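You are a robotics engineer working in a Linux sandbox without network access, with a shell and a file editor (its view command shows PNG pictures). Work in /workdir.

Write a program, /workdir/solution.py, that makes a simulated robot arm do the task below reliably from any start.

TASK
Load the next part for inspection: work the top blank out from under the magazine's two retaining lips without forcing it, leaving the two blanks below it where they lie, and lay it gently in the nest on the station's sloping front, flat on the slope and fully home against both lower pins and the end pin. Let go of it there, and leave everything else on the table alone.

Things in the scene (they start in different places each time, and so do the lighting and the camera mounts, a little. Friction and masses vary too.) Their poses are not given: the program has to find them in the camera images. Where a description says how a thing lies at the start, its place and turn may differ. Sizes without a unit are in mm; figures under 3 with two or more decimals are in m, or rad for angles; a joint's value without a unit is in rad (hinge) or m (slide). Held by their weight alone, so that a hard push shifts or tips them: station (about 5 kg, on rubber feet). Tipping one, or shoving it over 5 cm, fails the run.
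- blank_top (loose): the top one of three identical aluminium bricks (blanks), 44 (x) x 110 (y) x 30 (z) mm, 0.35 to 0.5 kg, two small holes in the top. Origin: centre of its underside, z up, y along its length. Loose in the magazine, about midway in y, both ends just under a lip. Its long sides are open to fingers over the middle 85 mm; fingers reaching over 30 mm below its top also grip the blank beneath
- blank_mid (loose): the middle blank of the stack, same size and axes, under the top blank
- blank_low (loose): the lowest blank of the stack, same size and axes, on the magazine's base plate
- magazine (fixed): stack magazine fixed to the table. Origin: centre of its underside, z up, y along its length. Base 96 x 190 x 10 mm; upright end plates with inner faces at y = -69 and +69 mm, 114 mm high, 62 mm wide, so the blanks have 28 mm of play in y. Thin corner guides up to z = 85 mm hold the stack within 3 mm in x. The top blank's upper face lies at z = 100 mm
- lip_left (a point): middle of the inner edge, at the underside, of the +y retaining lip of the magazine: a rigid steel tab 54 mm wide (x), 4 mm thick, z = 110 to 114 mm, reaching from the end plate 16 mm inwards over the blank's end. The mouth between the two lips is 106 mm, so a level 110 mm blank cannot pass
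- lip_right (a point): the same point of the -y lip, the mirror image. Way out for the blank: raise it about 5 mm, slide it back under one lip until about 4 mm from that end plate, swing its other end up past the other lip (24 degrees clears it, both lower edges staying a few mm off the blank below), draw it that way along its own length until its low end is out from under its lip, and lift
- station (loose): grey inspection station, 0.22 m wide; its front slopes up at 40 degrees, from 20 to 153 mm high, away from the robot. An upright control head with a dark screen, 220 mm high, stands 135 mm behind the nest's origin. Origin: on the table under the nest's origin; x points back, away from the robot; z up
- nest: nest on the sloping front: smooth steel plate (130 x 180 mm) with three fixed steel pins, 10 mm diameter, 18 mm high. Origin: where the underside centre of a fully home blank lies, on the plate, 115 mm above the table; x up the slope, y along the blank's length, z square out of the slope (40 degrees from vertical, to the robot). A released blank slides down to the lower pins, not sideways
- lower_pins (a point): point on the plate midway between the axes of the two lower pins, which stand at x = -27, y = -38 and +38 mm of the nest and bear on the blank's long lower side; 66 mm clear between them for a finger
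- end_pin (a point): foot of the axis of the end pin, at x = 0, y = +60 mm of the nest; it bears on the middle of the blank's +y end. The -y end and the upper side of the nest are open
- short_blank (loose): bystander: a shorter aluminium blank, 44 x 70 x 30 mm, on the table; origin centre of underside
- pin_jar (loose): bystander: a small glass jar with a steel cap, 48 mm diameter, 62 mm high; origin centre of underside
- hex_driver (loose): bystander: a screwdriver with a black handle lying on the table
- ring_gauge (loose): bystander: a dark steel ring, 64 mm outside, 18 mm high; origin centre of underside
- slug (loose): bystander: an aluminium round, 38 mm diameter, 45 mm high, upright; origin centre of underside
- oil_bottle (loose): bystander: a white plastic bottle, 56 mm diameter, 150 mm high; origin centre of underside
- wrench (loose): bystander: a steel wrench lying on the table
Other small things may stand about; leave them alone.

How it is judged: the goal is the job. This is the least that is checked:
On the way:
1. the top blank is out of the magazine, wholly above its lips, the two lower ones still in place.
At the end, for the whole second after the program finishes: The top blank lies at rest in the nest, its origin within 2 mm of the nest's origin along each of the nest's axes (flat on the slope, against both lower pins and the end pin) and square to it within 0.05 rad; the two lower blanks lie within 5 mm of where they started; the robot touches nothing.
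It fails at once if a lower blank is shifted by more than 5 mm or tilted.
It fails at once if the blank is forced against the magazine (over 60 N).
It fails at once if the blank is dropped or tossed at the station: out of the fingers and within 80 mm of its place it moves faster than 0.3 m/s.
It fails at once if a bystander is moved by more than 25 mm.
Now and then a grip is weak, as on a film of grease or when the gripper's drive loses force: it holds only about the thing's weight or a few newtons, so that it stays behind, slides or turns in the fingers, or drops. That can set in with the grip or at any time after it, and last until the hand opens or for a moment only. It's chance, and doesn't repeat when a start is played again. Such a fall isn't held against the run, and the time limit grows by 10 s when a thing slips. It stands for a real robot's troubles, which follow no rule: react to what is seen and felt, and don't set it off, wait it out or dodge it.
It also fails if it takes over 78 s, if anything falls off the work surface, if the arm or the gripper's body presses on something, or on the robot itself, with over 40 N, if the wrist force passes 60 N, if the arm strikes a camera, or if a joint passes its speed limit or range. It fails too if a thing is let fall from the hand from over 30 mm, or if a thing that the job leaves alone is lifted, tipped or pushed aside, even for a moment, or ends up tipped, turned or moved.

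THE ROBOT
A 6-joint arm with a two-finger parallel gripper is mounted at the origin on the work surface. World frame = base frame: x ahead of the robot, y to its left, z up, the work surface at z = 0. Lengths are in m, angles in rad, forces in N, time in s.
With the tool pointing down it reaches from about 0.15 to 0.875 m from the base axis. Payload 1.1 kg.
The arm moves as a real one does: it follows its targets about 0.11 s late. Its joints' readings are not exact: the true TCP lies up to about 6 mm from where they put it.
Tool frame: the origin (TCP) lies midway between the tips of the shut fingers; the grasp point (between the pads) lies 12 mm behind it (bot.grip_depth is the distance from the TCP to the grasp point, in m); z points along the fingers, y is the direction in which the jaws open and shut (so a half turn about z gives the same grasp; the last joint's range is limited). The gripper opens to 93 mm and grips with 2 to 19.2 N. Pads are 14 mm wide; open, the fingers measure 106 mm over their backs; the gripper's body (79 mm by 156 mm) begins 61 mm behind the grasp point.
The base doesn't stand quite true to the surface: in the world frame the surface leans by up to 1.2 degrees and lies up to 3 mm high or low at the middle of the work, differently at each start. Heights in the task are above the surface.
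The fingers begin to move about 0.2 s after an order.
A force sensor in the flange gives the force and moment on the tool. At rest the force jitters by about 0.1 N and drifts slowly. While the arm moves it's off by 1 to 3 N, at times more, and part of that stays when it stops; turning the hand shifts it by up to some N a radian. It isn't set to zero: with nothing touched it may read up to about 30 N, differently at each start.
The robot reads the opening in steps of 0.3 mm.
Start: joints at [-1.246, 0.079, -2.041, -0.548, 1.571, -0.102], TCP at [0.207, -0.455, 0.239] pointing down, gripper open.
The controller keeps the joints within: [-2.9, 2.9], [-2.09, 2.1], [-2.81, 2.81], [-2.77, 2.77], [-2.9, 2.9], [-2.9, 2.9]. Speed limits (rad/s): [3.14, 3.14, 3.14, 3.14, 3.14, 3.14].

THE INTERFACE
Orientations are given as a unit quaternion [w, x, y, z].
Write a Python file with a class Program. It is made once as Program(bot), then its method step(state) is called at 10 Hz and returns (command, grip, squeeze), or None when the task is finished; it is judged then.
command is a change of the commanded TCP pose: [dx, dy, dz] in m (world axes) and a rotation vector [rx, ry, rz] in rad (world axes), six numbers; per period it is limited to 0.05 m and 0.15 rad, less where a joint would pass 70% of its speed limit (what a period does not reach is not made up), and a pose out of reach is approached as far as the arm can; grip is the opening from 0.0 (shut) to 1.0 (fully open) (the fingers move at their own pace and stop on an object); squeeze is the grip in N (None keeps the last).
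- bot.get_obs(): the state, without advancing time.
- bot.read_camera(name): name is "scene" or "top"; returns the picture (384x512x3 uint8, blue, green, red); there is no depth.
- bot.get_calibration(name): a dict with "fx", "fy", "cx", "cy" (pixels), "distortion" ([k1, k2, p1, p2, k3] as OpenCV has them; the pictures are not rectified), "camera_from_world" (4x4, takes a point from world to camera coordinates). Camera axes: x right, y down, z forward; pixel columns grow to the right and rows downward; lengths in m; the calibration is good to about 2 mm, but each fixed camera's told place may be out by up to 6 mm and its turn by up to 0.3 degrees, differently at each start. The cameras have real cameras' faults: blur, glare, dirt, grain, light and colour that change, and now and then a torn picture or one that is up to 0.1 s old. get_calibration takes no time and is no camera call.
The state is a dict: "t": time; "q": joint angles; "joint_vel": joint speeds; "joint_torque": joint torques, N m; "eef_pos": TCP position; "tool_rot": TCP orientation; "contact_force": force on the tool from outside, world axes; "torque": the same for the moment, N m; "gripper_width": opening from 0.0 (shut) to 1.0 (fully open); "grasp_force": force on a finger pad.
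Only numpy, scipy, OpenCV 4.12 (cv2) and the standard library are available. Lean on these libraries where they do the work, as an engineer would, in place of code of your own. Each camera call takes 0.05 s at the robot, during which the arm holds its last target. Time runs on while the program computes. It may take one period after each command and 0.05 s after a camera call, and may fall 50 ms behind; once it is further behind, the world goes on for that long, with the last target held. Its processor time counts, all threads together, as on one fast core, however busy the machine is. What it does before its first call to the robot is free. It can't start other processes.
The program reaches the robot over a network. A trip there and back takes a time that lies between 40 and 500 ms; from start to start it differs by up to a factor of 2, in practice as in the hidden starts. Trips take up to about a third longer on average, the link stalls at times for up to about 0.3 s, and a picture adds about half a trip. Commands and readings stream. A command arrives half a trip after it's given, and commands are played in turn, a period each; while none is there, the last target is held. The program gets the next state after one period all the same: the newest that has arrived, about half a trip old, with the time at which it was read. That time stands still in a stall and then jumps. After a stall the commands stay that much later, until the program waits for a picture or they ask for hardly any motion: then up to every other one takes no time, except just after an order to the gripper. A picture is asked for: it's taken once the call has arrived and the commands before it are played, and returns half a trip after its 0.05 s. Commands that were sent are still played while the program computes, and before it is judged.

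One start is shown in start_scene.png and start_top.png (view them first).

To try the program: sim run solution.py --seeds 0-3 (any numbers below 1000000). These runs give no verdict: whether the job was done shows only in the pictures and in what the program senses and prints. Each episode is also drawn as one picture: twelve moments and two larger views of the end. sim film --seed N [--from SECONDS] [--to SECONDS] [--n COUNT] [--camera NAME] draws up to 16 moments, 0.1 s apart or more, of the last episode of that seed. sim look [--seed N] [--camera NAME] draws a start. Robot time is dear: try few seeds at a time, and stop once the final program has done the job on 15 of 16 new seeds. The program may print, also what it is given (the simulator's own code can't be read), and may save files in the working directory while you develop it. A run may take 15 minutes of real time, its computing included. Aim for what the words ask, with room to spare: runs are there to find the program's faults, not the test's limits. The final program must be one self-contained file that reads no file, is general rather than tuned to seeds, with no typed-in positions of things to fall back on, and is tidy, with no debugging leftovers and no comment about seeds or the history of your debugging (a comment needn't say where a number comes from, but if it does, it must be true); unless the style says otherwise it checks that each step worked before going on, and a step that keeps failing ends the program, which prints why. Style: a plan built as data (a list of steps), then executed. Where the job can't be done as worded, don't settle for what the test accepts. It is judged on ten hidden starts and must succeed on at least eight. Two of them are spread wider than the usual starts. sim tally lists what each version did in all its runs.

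View /workdir/start_scene.png

View /workdir/start_top.png

```bash
cd /workdir; ls -la; sim --help; sim run --help; sim look --help; sim film --help; nproc; python3 -V; python3 -c "import scipy, numpy; print(scipy.__version__, numpy.__version__)"; python3 -c "import matplotlib"
```

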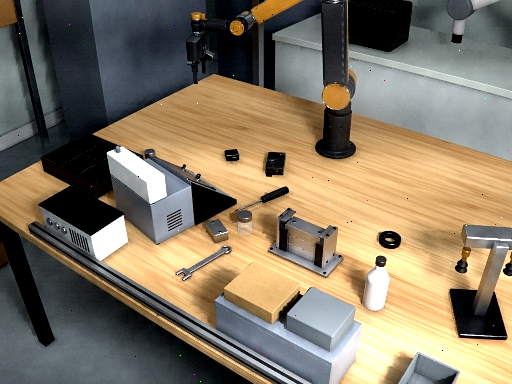

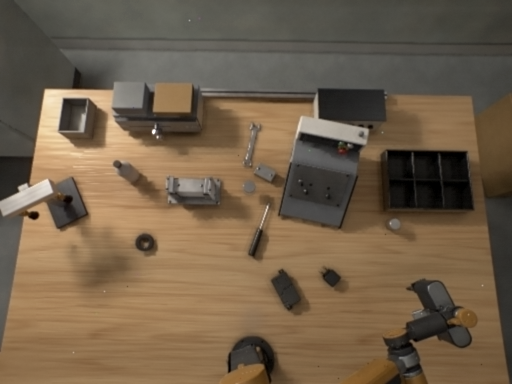

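```text
total 524
drwxr-xr-x  3 agent agent   4096 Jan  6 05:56 .
drwxr-xr-x 23 root  root    4096 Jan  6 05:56 ..
drwxr-xr-x  2 agent agent   4096 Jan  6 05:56 pics
-rw-r--r--  1 agent agent 317886 Jan  1  1970 start_scene.png
-rw-r--r--  1 agent agent 204740 Jan  1  1970 start_top.png
usage: sim [-h] {run,look,film,tally} ...

positional arguments:
  {run,look,film,tally}

options:
  -h, --help            show this help message and exit
usage: sim run [-h] [--seeds SEEDS] [--film] program

positional arguments:
  program

options:
  -h, --help     show this help message and exit
  --seeds SEEDS
  --film
usage: sim look [-h] [--seed SEED] [--camera CAMERA]

options:
  -h, --help       show this help message and exit
  --seed SEED
  --camera CAMERA
usage: sim film [-h] [--seed SEED] [--from START] [--to STOP] [--n N]
                [--camera CAMERA]

options:
  -h, --help       show this help message and exit
  --seed SEED
  --from START
  --to STOP
  --n N
  --camera CAMERA
4
Python 3.13.15
1.16.1 2.3.5
Traceback (most recent call last):
  File "<string>", line 1, in <module>
    import matplotlib
ModuleNotFoundError: No module named 'matplotlib'
```

```bash
cd /workdir; mkdir -p data; cat > grab.py <<'E'
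import numpy as np, cv2, pickle, time, os, glob
class Program:
    def __init__(s, bot):
        s.bot=bot; s.n=0
    def step(s, st):
        b=s.bot
        if s.n==0:
            d={'st':st}
            for c in ('top','scene'):
                d[c+'_cal']=b.get_calibration(c)
                d[c]=[b.read_camera(c) for i in range(3)]
            k=len(glob.glob('data/g*.pkl'))
            pickle.dump(d,open('data/g%d_%d.pkl'%(k,os.getpid()),'wb'))
            print(k,os.getpid(),st,d['top_cal'],d['scene_cal'],b.get_obs()['t'], b.grip_depth, dir(b))
        s.n+=1
        if s.n>1: return None
        return [0]*6,1.0,None
E
sim run grab.py --seeds 0; ls data pics; python3 -c "
import cv2
for n in ('top','scene'):
    im=cv2.imread('start_%s.png'%n)
    c=im[100:260,140:390] if n=='top' else im[130:300,90:360]
    cv2.imwrite('z_%s.png'%n,cv2.resize(c,None,fx=5,fy=5,interpolation=cv2.INTER_CUBIC))
"
```

View /workdir/z_top.png

View /workdir/z_scene.png

```text
seed 0: ran (2.59 s)
  peaks (forces smoothed over 0.04 s; joint_speed as a share of its limit): {'wrist_N': 0.05, 'joint_speed': 0.0}
  printed:
    0 882 {'t': 0.0, 'q': array([-1.24629771,  0.07893997, -2.04171174, -0.54761363,  1.57080359,
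           -0.10230409]), 'joint_vel': array([ 0.00141397, -0.00479352, -0.00207921, -0.0022696 , -0.00310512,
            0.00024618]), 'joint_torque': array([-5.34858368e-02, -1.22261439e+01,  8.58084337e+00, -1.67610815e+00,
           -3.27694286e-03,  1.33749088e-03]), 'eef_pos': array([ 0.20679292, -0.45452888,  0.23772192]), 'tool_rot': array([-7.02659054e-04,  8.40821224e-01, -5.41311752e-01, -8.73297952e-04]), 'contact_force': array([  5.79332499,  10.69308663, -17.88274414]), 'torque': array([ 0.34564871, -0.02573743,  0.0975617 ]), 'grasp_force': 0.0, 'gripper_width': 1.000343642611684} {'fx': 341.1413333333333, 'fy': 341.1413333333333, 'cx': 255.5, 'cy': 191.5, 'distortion': array([-0.05,  0.06,  0.  ,  0.  ,  0.  ]), 'camera_from_world': array([[-0.02380884, -0.99962694, -0.01338324,  0.00648922],
           [-0.97322992,  0.02623707, -0.22833121,  0.5719435 ],
           [ 0.22859717,  0.00758867, -0.97349152,  1.10869991],
           [ 0.        ,  0.        ,  0.        ,  1.        ]])} {'fx': 541.2800000000001, 'fy': 541.2800000000001, 'cx': 250.3, 'cy': 196.78, 'distortion': array([-0.1741,  0.    ,  0.    ,  0.    ,  0.    ]), 'camera_from_world': array([[-0.62300051,  0.7820267 ,  0.01745292,  0.33216287],
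           [ 0.45951376,  0.38394503, -0.80089533, -0.18495635],
           [-0.63302249, -0.49093834, -0.59854997,  1.98037851],
           [ 0.        ,  0.        ,  0.        ,  1.        ]])} 1.1 0.0115 ['PlanningError', '__class__', '__delattr__', '__dict__', '__dir__', '__doc__', '__eq__', '__format__', '__ge__', '__getattribute__', '__getstate__', '__gt__', '__hash__', '__init__', '__init_subclass__', '__le__', '__lt__', '__module__', '__ne__', '__new__', '__reduce__', '__reduce_ex__', '__repr__', '__setattr__', '__sizeof__', '__str__', '__subclasshook__', '__weakref__', 'get_calibration', 'get_obs', 'grip_depth', 'read_camera']
seed 0 drawn, picture: /workdir/pics/film_1_0.png
1 run
data:
g0_882.pkl

pics:
film_1_0.png
```

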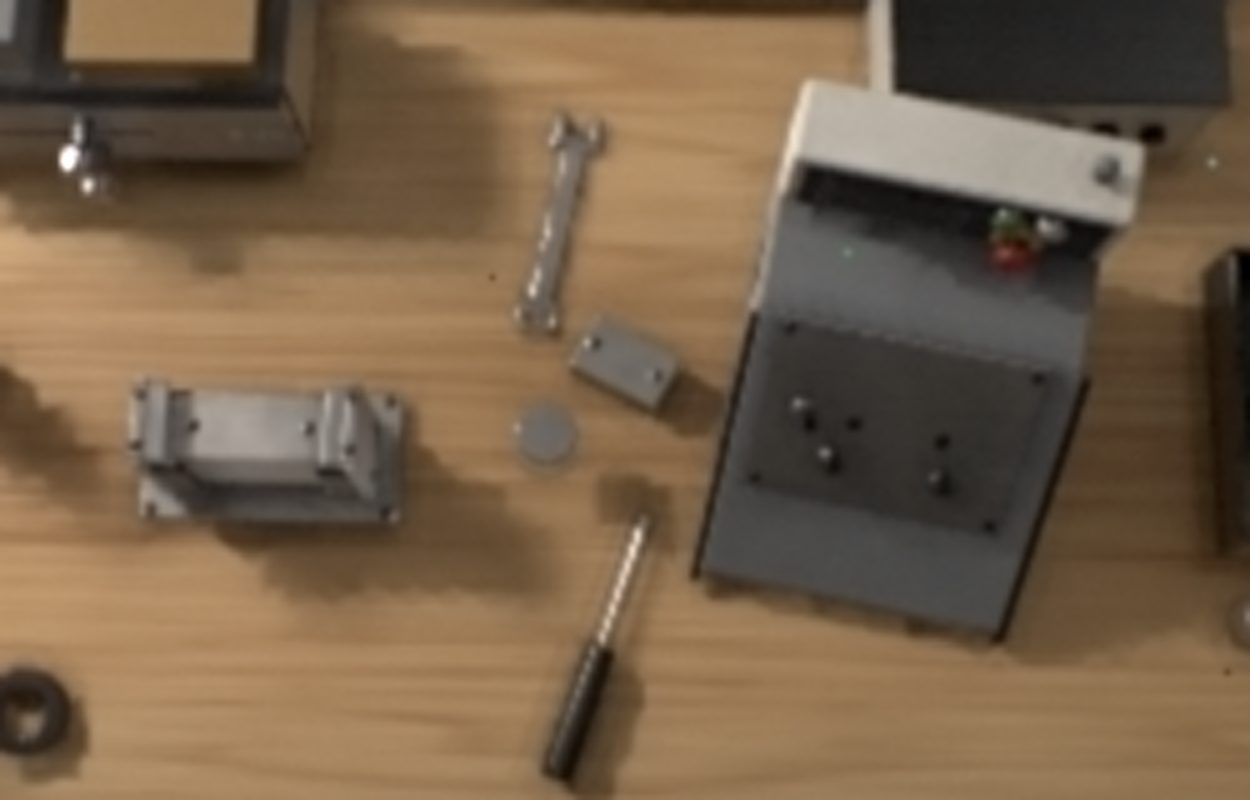

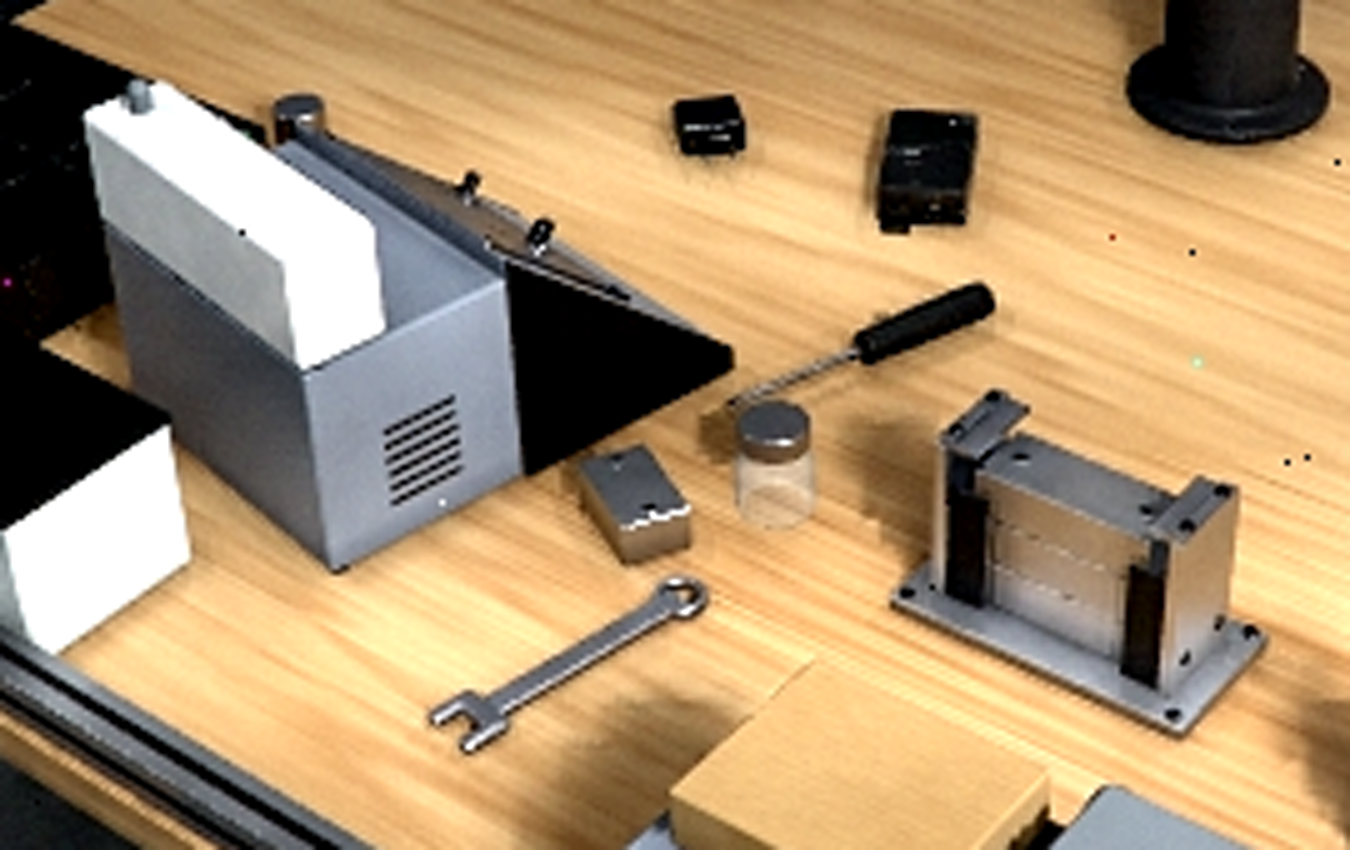

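```bash
cd /workdir; sed -i 's/print(k,os.*/print(k,st["t"],b.get_obs()["t"])/; s/range(3)/range(2)/' grab.py; time sim run grab.py --seeds 1-15 | grep -v -e peaks -e printed -e drawn; ls data; sim look --seed 3; sim look --seed 3 --camera top
```

View /workdir/pics/film_1_0.png

```text
seed 1: ran (2.13 s)
    2 0.0 0.6417
seed 2: ran (2.16 s)
    3 0.0 0.675
seed 3: ran (2.11 s)
    1 0.0 0.6333
seed 4: ran (2.27 s)
    4 0.0 0.7667
seed 5: ran (2.02 s)
    6 0.0 0.5583
seed 6: ran (2.26 s)
    8 0.0 0.7583
seed 7: ran (2.33 s)
    7 0.0 0.8167
seed 8: ran (2.01 s)
    5 0.0 0.55
seed 9: ran (2.15 s)
    9 0.0 0.6667
seed 10: ran (2.32 s)
    12 0.0 0.8083
seed 11: ran (2.08 s)
    10 0.0 0.6083
seed 12: ran (2.05 s)
    11 0.0 0.5833
seed 13: ran (2.05 s)
    14 0.0 0.575
seed 14: ran (2.01 s)
    13 0.0 0.55
seed 15: ran (2.2 s)
    15 0.0 0.7083
15 run
g0_882.pkl
g10_3469.pkl
g11_3472.pkl
g12_3466.pkl
g13_4282.pkl
g14_4279.pkl
g15_4285.pkl
g1_1831.pkl
g2_1832.pkl
g3_1833.pkl
g4_1834.pkl
g5_2656.pkl
g6_2647.pkl
g7_2651.pkl
g8_2650.pkl
g9_3463.pkl
picture: /workdir/pics/look_1.png
picture: /workdir/pics/look_2.png

real	0m28.464s
user	0m0.033s
sys	0m0.004s
```

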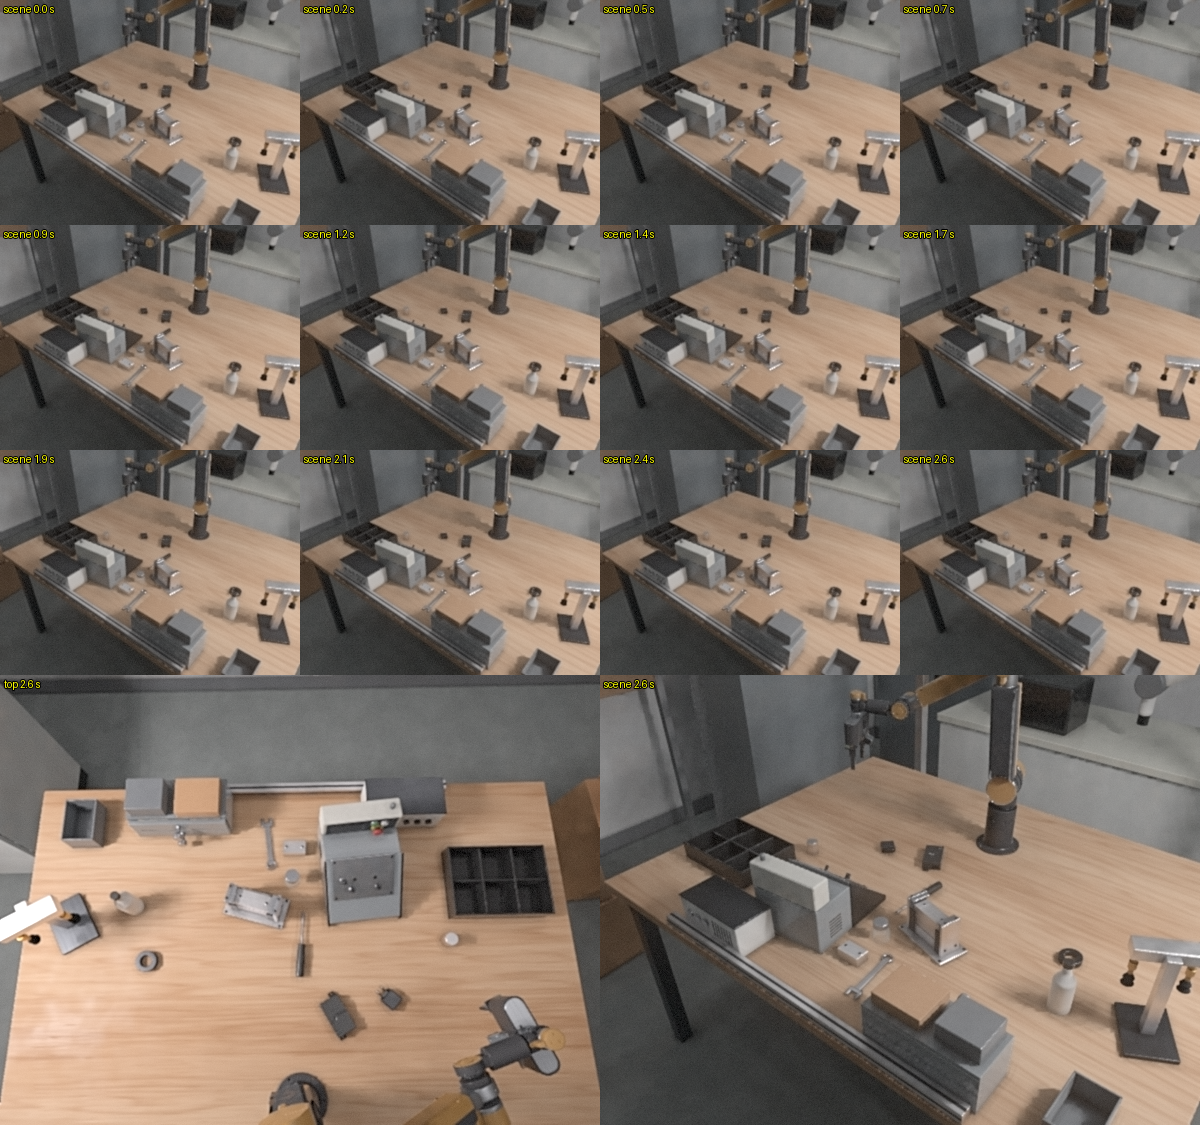

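```bash
cd /workdir; cat > common.py <<'E'
import pickle,glob,numpy as np,cv2
def load(k): return pickle.load(open(glob.glob('data/g%d_*.pkl'%k)[0],'rb'))
def mont(ims,n):
    while len(ims)%n: ims=ims+[np.zeros_like(ims[0])]
    return np.vstack([np.hstack(ims[i:i+n]) for i in range(0,len(ims),n)])
E
python3 -c "
from common import *
D=[load(k) for k in range(16)]
cv2.imwrite('m_top.png',mont([cv2.resize(d['top'][0][80:270,120:410],None,fx=1.6,fy=1.6,interpolation=cv2.INTER_CUBIC) for d in D],4))
cv2.imwrite('m_scene.png',mont([cv2.resize(d['scene'][0][120:310,80:370],None,fx=1.6,fy=1.6,interpolation=cv2.INTER_CUBIC) for d in D],4))
for d in D:
  print([np.round(np.linalg.inv(d[c+'_cal']['camera_from_world'])[:3,3],3) for c in ('top','scene')],d['top_cal']['fx'],d['scene_cal']['fx'],np.round(d['st']['eef_pos'],4))
"
```

View /workdir/m_top.png

View /workdir/m_scene.png

```text
[array([ 0.303, -0.017,  1.21 ]), array([1.546, 0.783, 1.031])] 341.1413333333333 541.2800000000001 [ 0.2068 -0.4545  0.2377]
[array([0.285, 0.   , 1.227]), array([1.544, 0.78 , 1.029])] 341.1413333333333 541.2800000000001 [ 0.2068 -0.4545  0.2377]
[array([0.306, 0.008, 1.233]), array([1.564, 0.775, 0.964])] 341.1413333333333 541.2800000000001 [ 0.2068 -0.4545  0.2377]
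[array([0.293, 0.007, 1.232]), array([1.561, 0.787, 1.02 ])] 341.1413333333333 541.2800000000001 [ 0.2069 -0.455   0.2383]
[array([ 0.301, -0.002,  1.238]), array([1.573, 0.814, 0.995])] 341.1413333333333 541.2800000000001 [ 0.2069 -0.455   0.2383]
[array([0.326, 0.018, 1.226]), array([1.585, 0.796, 0.972])] 341.1413333333333 541.2800000000001 [ 0.2068 -0.4545  0.2376]
[array([ 0.296, -0.002,  1.219]), array([1.552, 0.765, 1.018])] 341.1413333333333 541.2800000000001 [ 0.2069 -0.455   0.2383]
[array([ 0.271, -0.022,  1.211]), array([1.53 , 0.762, 1.004])] 341.1413333333333 541.2800000000001 [ 0.2069 -0.455   0.2383]
[array([ 0.34 , -0.011,  1.227]), array([1.561, 0.786, 1.004])] 341.1413333333333 541.2800000000001 [ 0.2069 -0.455   0.2383]
[array([0.312, 0.015, 1.236]), array([1.566, 0.809, 0.973])] 341.1413333333333 541.2800000000001 [ 0.2068 -0.4545  0.2377]
[array([0.283, 0.007, 1.234]), array([1.532, 0.818, 1.005])] 341.1413333333333 541.2800000000001 [ 0.2069 -0.455   0.2383]
[array([0.289, 0.025, 1.219]), array([1.538, 0.81 , 1.023])] 341.1413333333333 541.2800000000001 [ 0.2069 -0.455   0.2383]
[array([ 0.339, -0.012,  1.243]), array([1.562, 0.792, 0.998])] 341.1413333333333 541.2800000000001 [ 0.2068 -0.4545  0.2377]
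[array([0.305, 0.016, 1.224]), array([1.555, 0.792, 1.003])] 341.1413333333333 541.2800000000001 [ 0.2068 -0.4545  0.2378]
[array([ 0.334, -0.003,  1.238]), array([1.581, 0.791, 1.002])] 341.1413333333333 541.2800000000001 [ 0.2069 -0.455   0.2381]
[array([ 0.288, -0.008,  1.23 ]), array([1.544, 0.755, 1.005])] 341.1413333333333 541.2800000000001 [ 0.2069 -0.455   0.2381]
```

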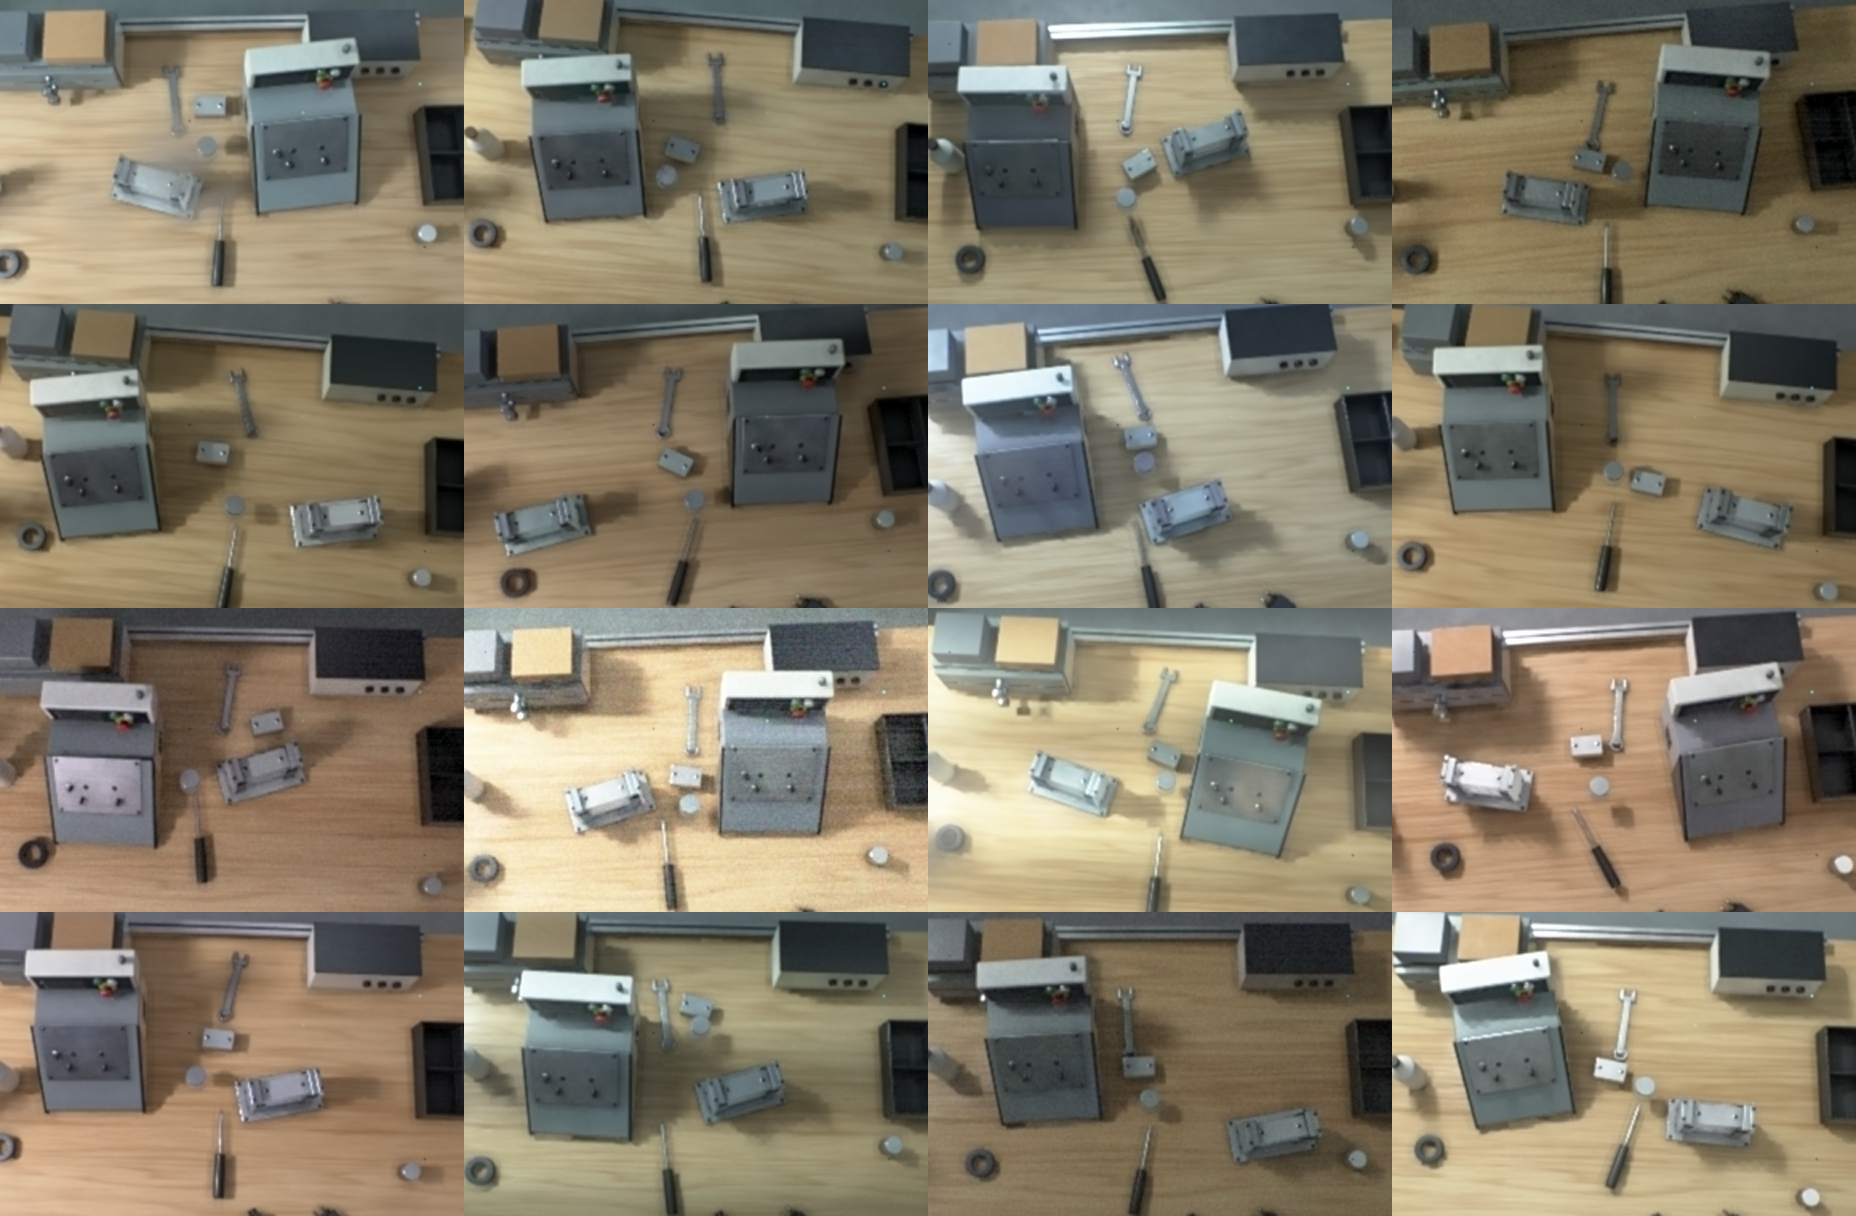

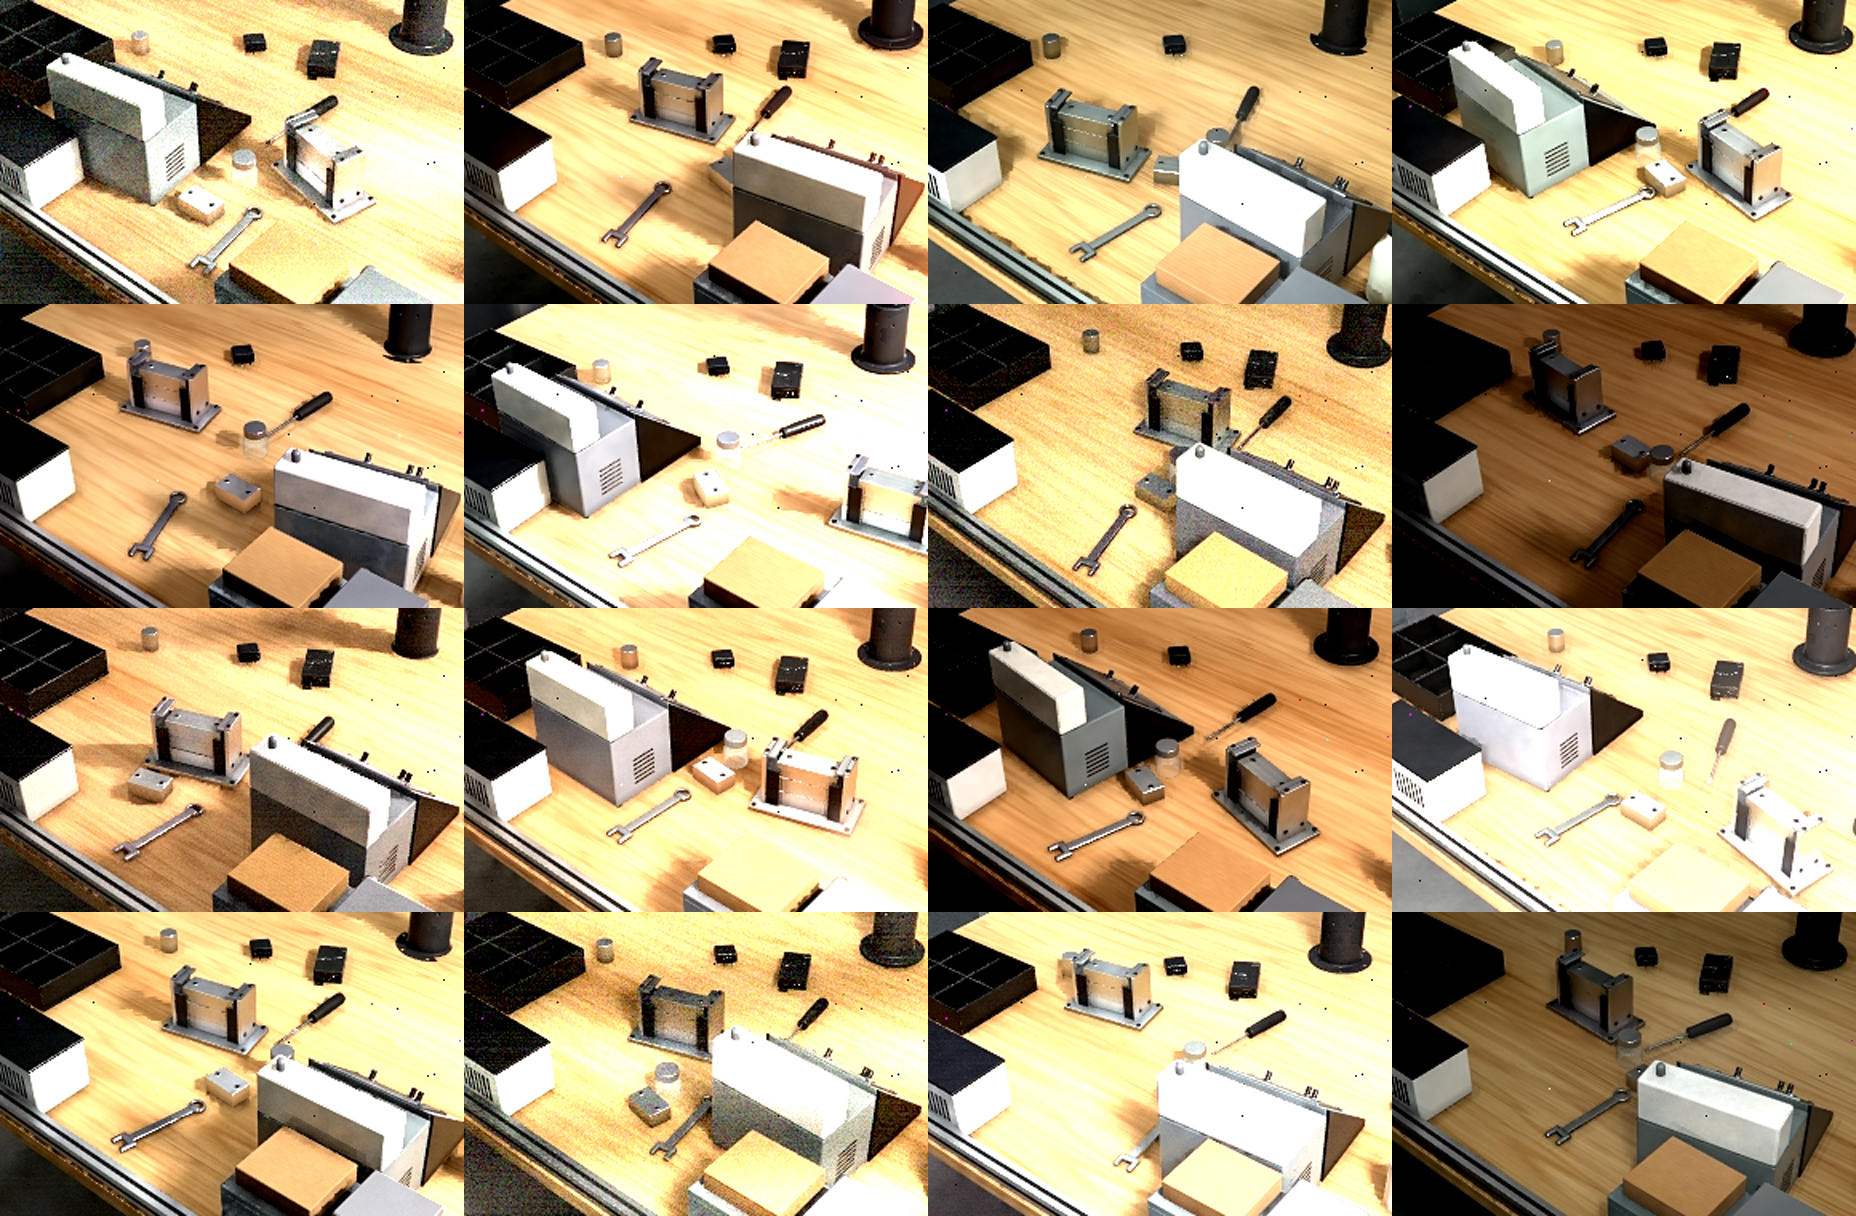

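```bash
cd /workdir; cat > vis.py <<'E'
import numpy as np, cv2, time
from scipy.optimize import minimize
from scipy.ndimage import map_coordinates
from common import *
S40,C40=np.sin(np.radians(40)),np.cos(np.radians(40))
class Camera:
    def __init__(s,c):
        s.c=c; s.T=np.array(c['camera_from_world']); s.k=np.array(c['distortion'])
    def project(s,P):
        p=P@s.T[:3,:3].T+s.T[:3,3]
        x,y=p[...,0]/p[...,2],p[...,1]/p[...,2]
        r=x*x+y*y; f=1+r*(s.k[0]+r*(s.k[1]+r*s.k[4]))
        return np.stack([s.c['fx']*x*f+s.c['cx'],s.c['fy']*y*f+s.c['cy']],-1)
def Rz(a): return np.array([[np.cos(a),-np.sin(a),0],[np.sin(a),np.cos(a),0],[0,0,1]])
def slope(x,y,z=0): return (x*C40-z*S40,y,115+x*S40+z*C40)
def loop(*p): return [(p[i],p[(i+1)%len(p)]) for i in range(len(p))]
def rect(x0,x1,y0,y1,z): return loop((x0,y0,z),(x1,y0,z),(x1,y1,z),(x0,y1,z))
MAG=[((-48,-95,5),(-48,95,5)),((48,-95,10),(48,-70,10)),((48,95,10),(48,70,10)),((-48,-95,10),(48,-95,10)),((-48,95,10),(48,95,10)),
 ((-22,-50,100),(-22,50,100)),((22,-50,100),(22,50,100))]+rect(-29,29,53,77,114)+rect(-29,29,-77,-53,114)
STA=[((-107,-110,15),(-107,110,15)),((-107,112,20),(51,112,153)),((-107,-112,20),(51,-112,153))]+rect(110,160,-105,105,220)+loop(slope(-65,-90),slope(65,-90),slope(65,90),slope(-65,90))
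def samples(E,step):
    P=[];D=[]
    for a,b in E:
        a=np.array(a)/1e3;b=np.array(b)/1e3;L=np.linalg.norm(b-a);n=max(1,round(L/step))
        P+= [a+(b-a)*(i+.5)/n for i in range(n)]; D+=[(b-a)/L]*n
    return np.array(P),np.array(D)
def feats(img):
    f=np.log(cv2.GaussianBlur(img.astype(np.float32),(0,0),0.6)+12)
    return np.dstack([f.mean(2),2.0*(f[...,2]-f[...,0])])
def search(cam,F,E,yaws,cell=0.003):
    P,D=samples(E,0.012)
    xs=np.arange(0.05,1.05,cell); ys=np.arange(-0.7,0.7,cell)
    X,Y=np.meshgrid(xs,ys,indexing='ij')
    lev=np.round(P[:,2]/0.015).astype(int); G={}
    for l in set(lev):
        uv=cam.project(np.dstack([X,Y,np.full_like(X,P[lev==l,2].mean())])).astype(np.float32)
        W=cv2.GaussianBlur(cv2.remap(F,uv,None,cv2.INTER_LINEAR,borderMode=cv2.BORDER_REPLICATE),(0,0),0.8)
        gx=cv2.Sobel(W,-1,0,1)/8; gy=cv2.Sobel(W,-1,1,0)/8
        a=(gx*gx-gy*gy).sum(2); b=2*(gx*gy).sum(2); n=(gx*gx+gy*gy).sum(2)+0.04**2
        G[l]=(a/n,b/n)
    m=int(0.21/cell); best=[]
    for yaw in yaws:
        R=Rz(yaw); ij=np.round((P@R.T)[:,:2]/cell).astype(int)+m; d=D@R.T; ang=2*np.arctan2(d[:,1],d[:,0])
        acc=np.zeros((len(xs)-2*m,len(ys)-2*m),np.float32); h,w=acc.shape
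        for (i,j),l,t in zip(ij,lev,ang):
            acc-=np.float32(np.cos(t))*G[l][0][i:i+h,j:j+w]+np.float32(np.sin(t))*G[l][1][i:i+h,j:j+w]
        best.append(acc/len(P))
    A=np.array(best); k,i,j=np.unravel_index(A.argmax(),A.shape); sc=A.max()
    A[:,max(0,i-15):i+15,max(0,j-15):j+15]=0
    return np.array([xs[i+m],ys[j+m],yaws[k]]),sc,A.max()
def draw(img,cam,pose,E,z=6,half=50,c=(0,0,.06)):
    R=Rz(pose[2]);t=np.array([pose[0],pose[1],0])
    u,v=np.round(cam.project(R@np.array(c)+t)).astype(int)
    im=cv2.resize(cv2.getRectSubPix(img,(2*half+1,2*half+1),(float(u),float(v))),None,fx=z,fy=z,interpolation=cv2.INTER_CUBIC)
    im=cv2.normalize(im,None,0,255,cv2.NORM_MINMAX)
    for a,b in E:
        p=(cam.project(np.array([a,b])/1e3@R.T+t)-[u-half,v-half]+.5)*z-.5
        cv2.line(im,*[tuple(np.round(q*16).astype(int)) for q in p],(0,0,255),1,cv2.LINE_AA,4)
    return im
if __name__=='__main__':
    a=[];b=[];res=[]
    for k in range(16):
        d=load(k);cam=Camera(d['top_cal']);img=np.mean(d['top'],0);F=feats(img);t=time.time()
        m=search(cam,F,MAG,np.radians(np.arange(-45,46,3)));s=search(cam,F,STA,np.radians(np.arange(-40,41,2)))
        print(k,np.round(m[0],3),np.round(m[1:],2),np.round(s[0],3),np.round(s[1:],2),round(time.time()-t,2))
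        res.append((m[0],s[0]))
        a.append(draw(d['top'][0],cam,m[0],MAG,5,40));b.append(draw(d['top'][0],cam,s[0],STA,3,66,(0.03,0,.12)))
    np.save('data/coarse.npy',res)
    cv2.imwrite('a.png',mont(a,4));cv2.imwrite('b.png',mont(b,4))
E
python3 vis.py
```

View /workdir/a.png

View /workdir/b.png

```text
0 [ 0.569  0.128 -0.262] [0.45 0.33] [ 0.617 -0.196  0.07 ] [0.6  0.42] 0.9
1 [ 0.536 -0.163  0.262] [0.62 0.36] [0.557 0.221 0.14 ] [0.58 0.41] 0.83
2 [ 0.659 -0.136  0.262] [0.58 0.31] [ 0.584  0.272 -0.035] [0.44 0.34] 0.83
3 [ 0.557  0.143 -0.262] [0.56 0.35] [ 0.602 -0.211 -0.175] [0.61 0.43] 0.8
4 [ 0.518 -0.265  0.209] [0.56 0.35] [0.551 0.263 0.175] [0.62 0.43] 0.77
5 [0.515 0.299 0.157] [0.56 0.28] [ 0.62  -0.241 -0.035] [0.53 0.37] 0.86
6 [ 0.5   -0.094  0.262] [0.54 0.3 ] [0.617 0.233 0.035] [0.45 0.43] 0.94
7 [ 0.527 -0.289 -0.157] [0.52 0.3 ] [0.596 0.263 0.105] [0.56 0.38] 0.89
8 [ 0.623 -0.109  0.314] [0.56 0.35] [ 0.563  0.239 -0.035] [0.59 0.38] 0.93
9 [0.569 0.167 0.262] [0.57 0.34] [ 0.587 -0.193 -0.035] [0.48 0.34] 1.02
10 [ 0.575  0.185 -0.262] [0.52 0.35] [ 0.554 -0.193 -0.14 ] [0.5  0.32] 0.77
11 [ 0.605  0.272 -0.209] [0.59 0.31] [ 0.56  -0.265  0.105] [0.4 0.3] 0.79
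12 [ 0.557 -0.151  0.209] [0.6  0.29] [0.614 0.269 0.   ] [0.61 0.37] 0.74
13 [ 0.56  -0.136  0.262] [0.56 0.31] [ 0.557  0.218 -0.035] [0.47 0.34] 0.76
14 [ 0.476 -0.28   0.157] [0.53 0.34] [0.614 0.227 0.07 ] [0.48 0.38] 0.73
15 [ 0.503 -0.208 -0.052] [0.62 0.35] [0.596 0.227 0.175] [0.51 0.39] 0.74
```

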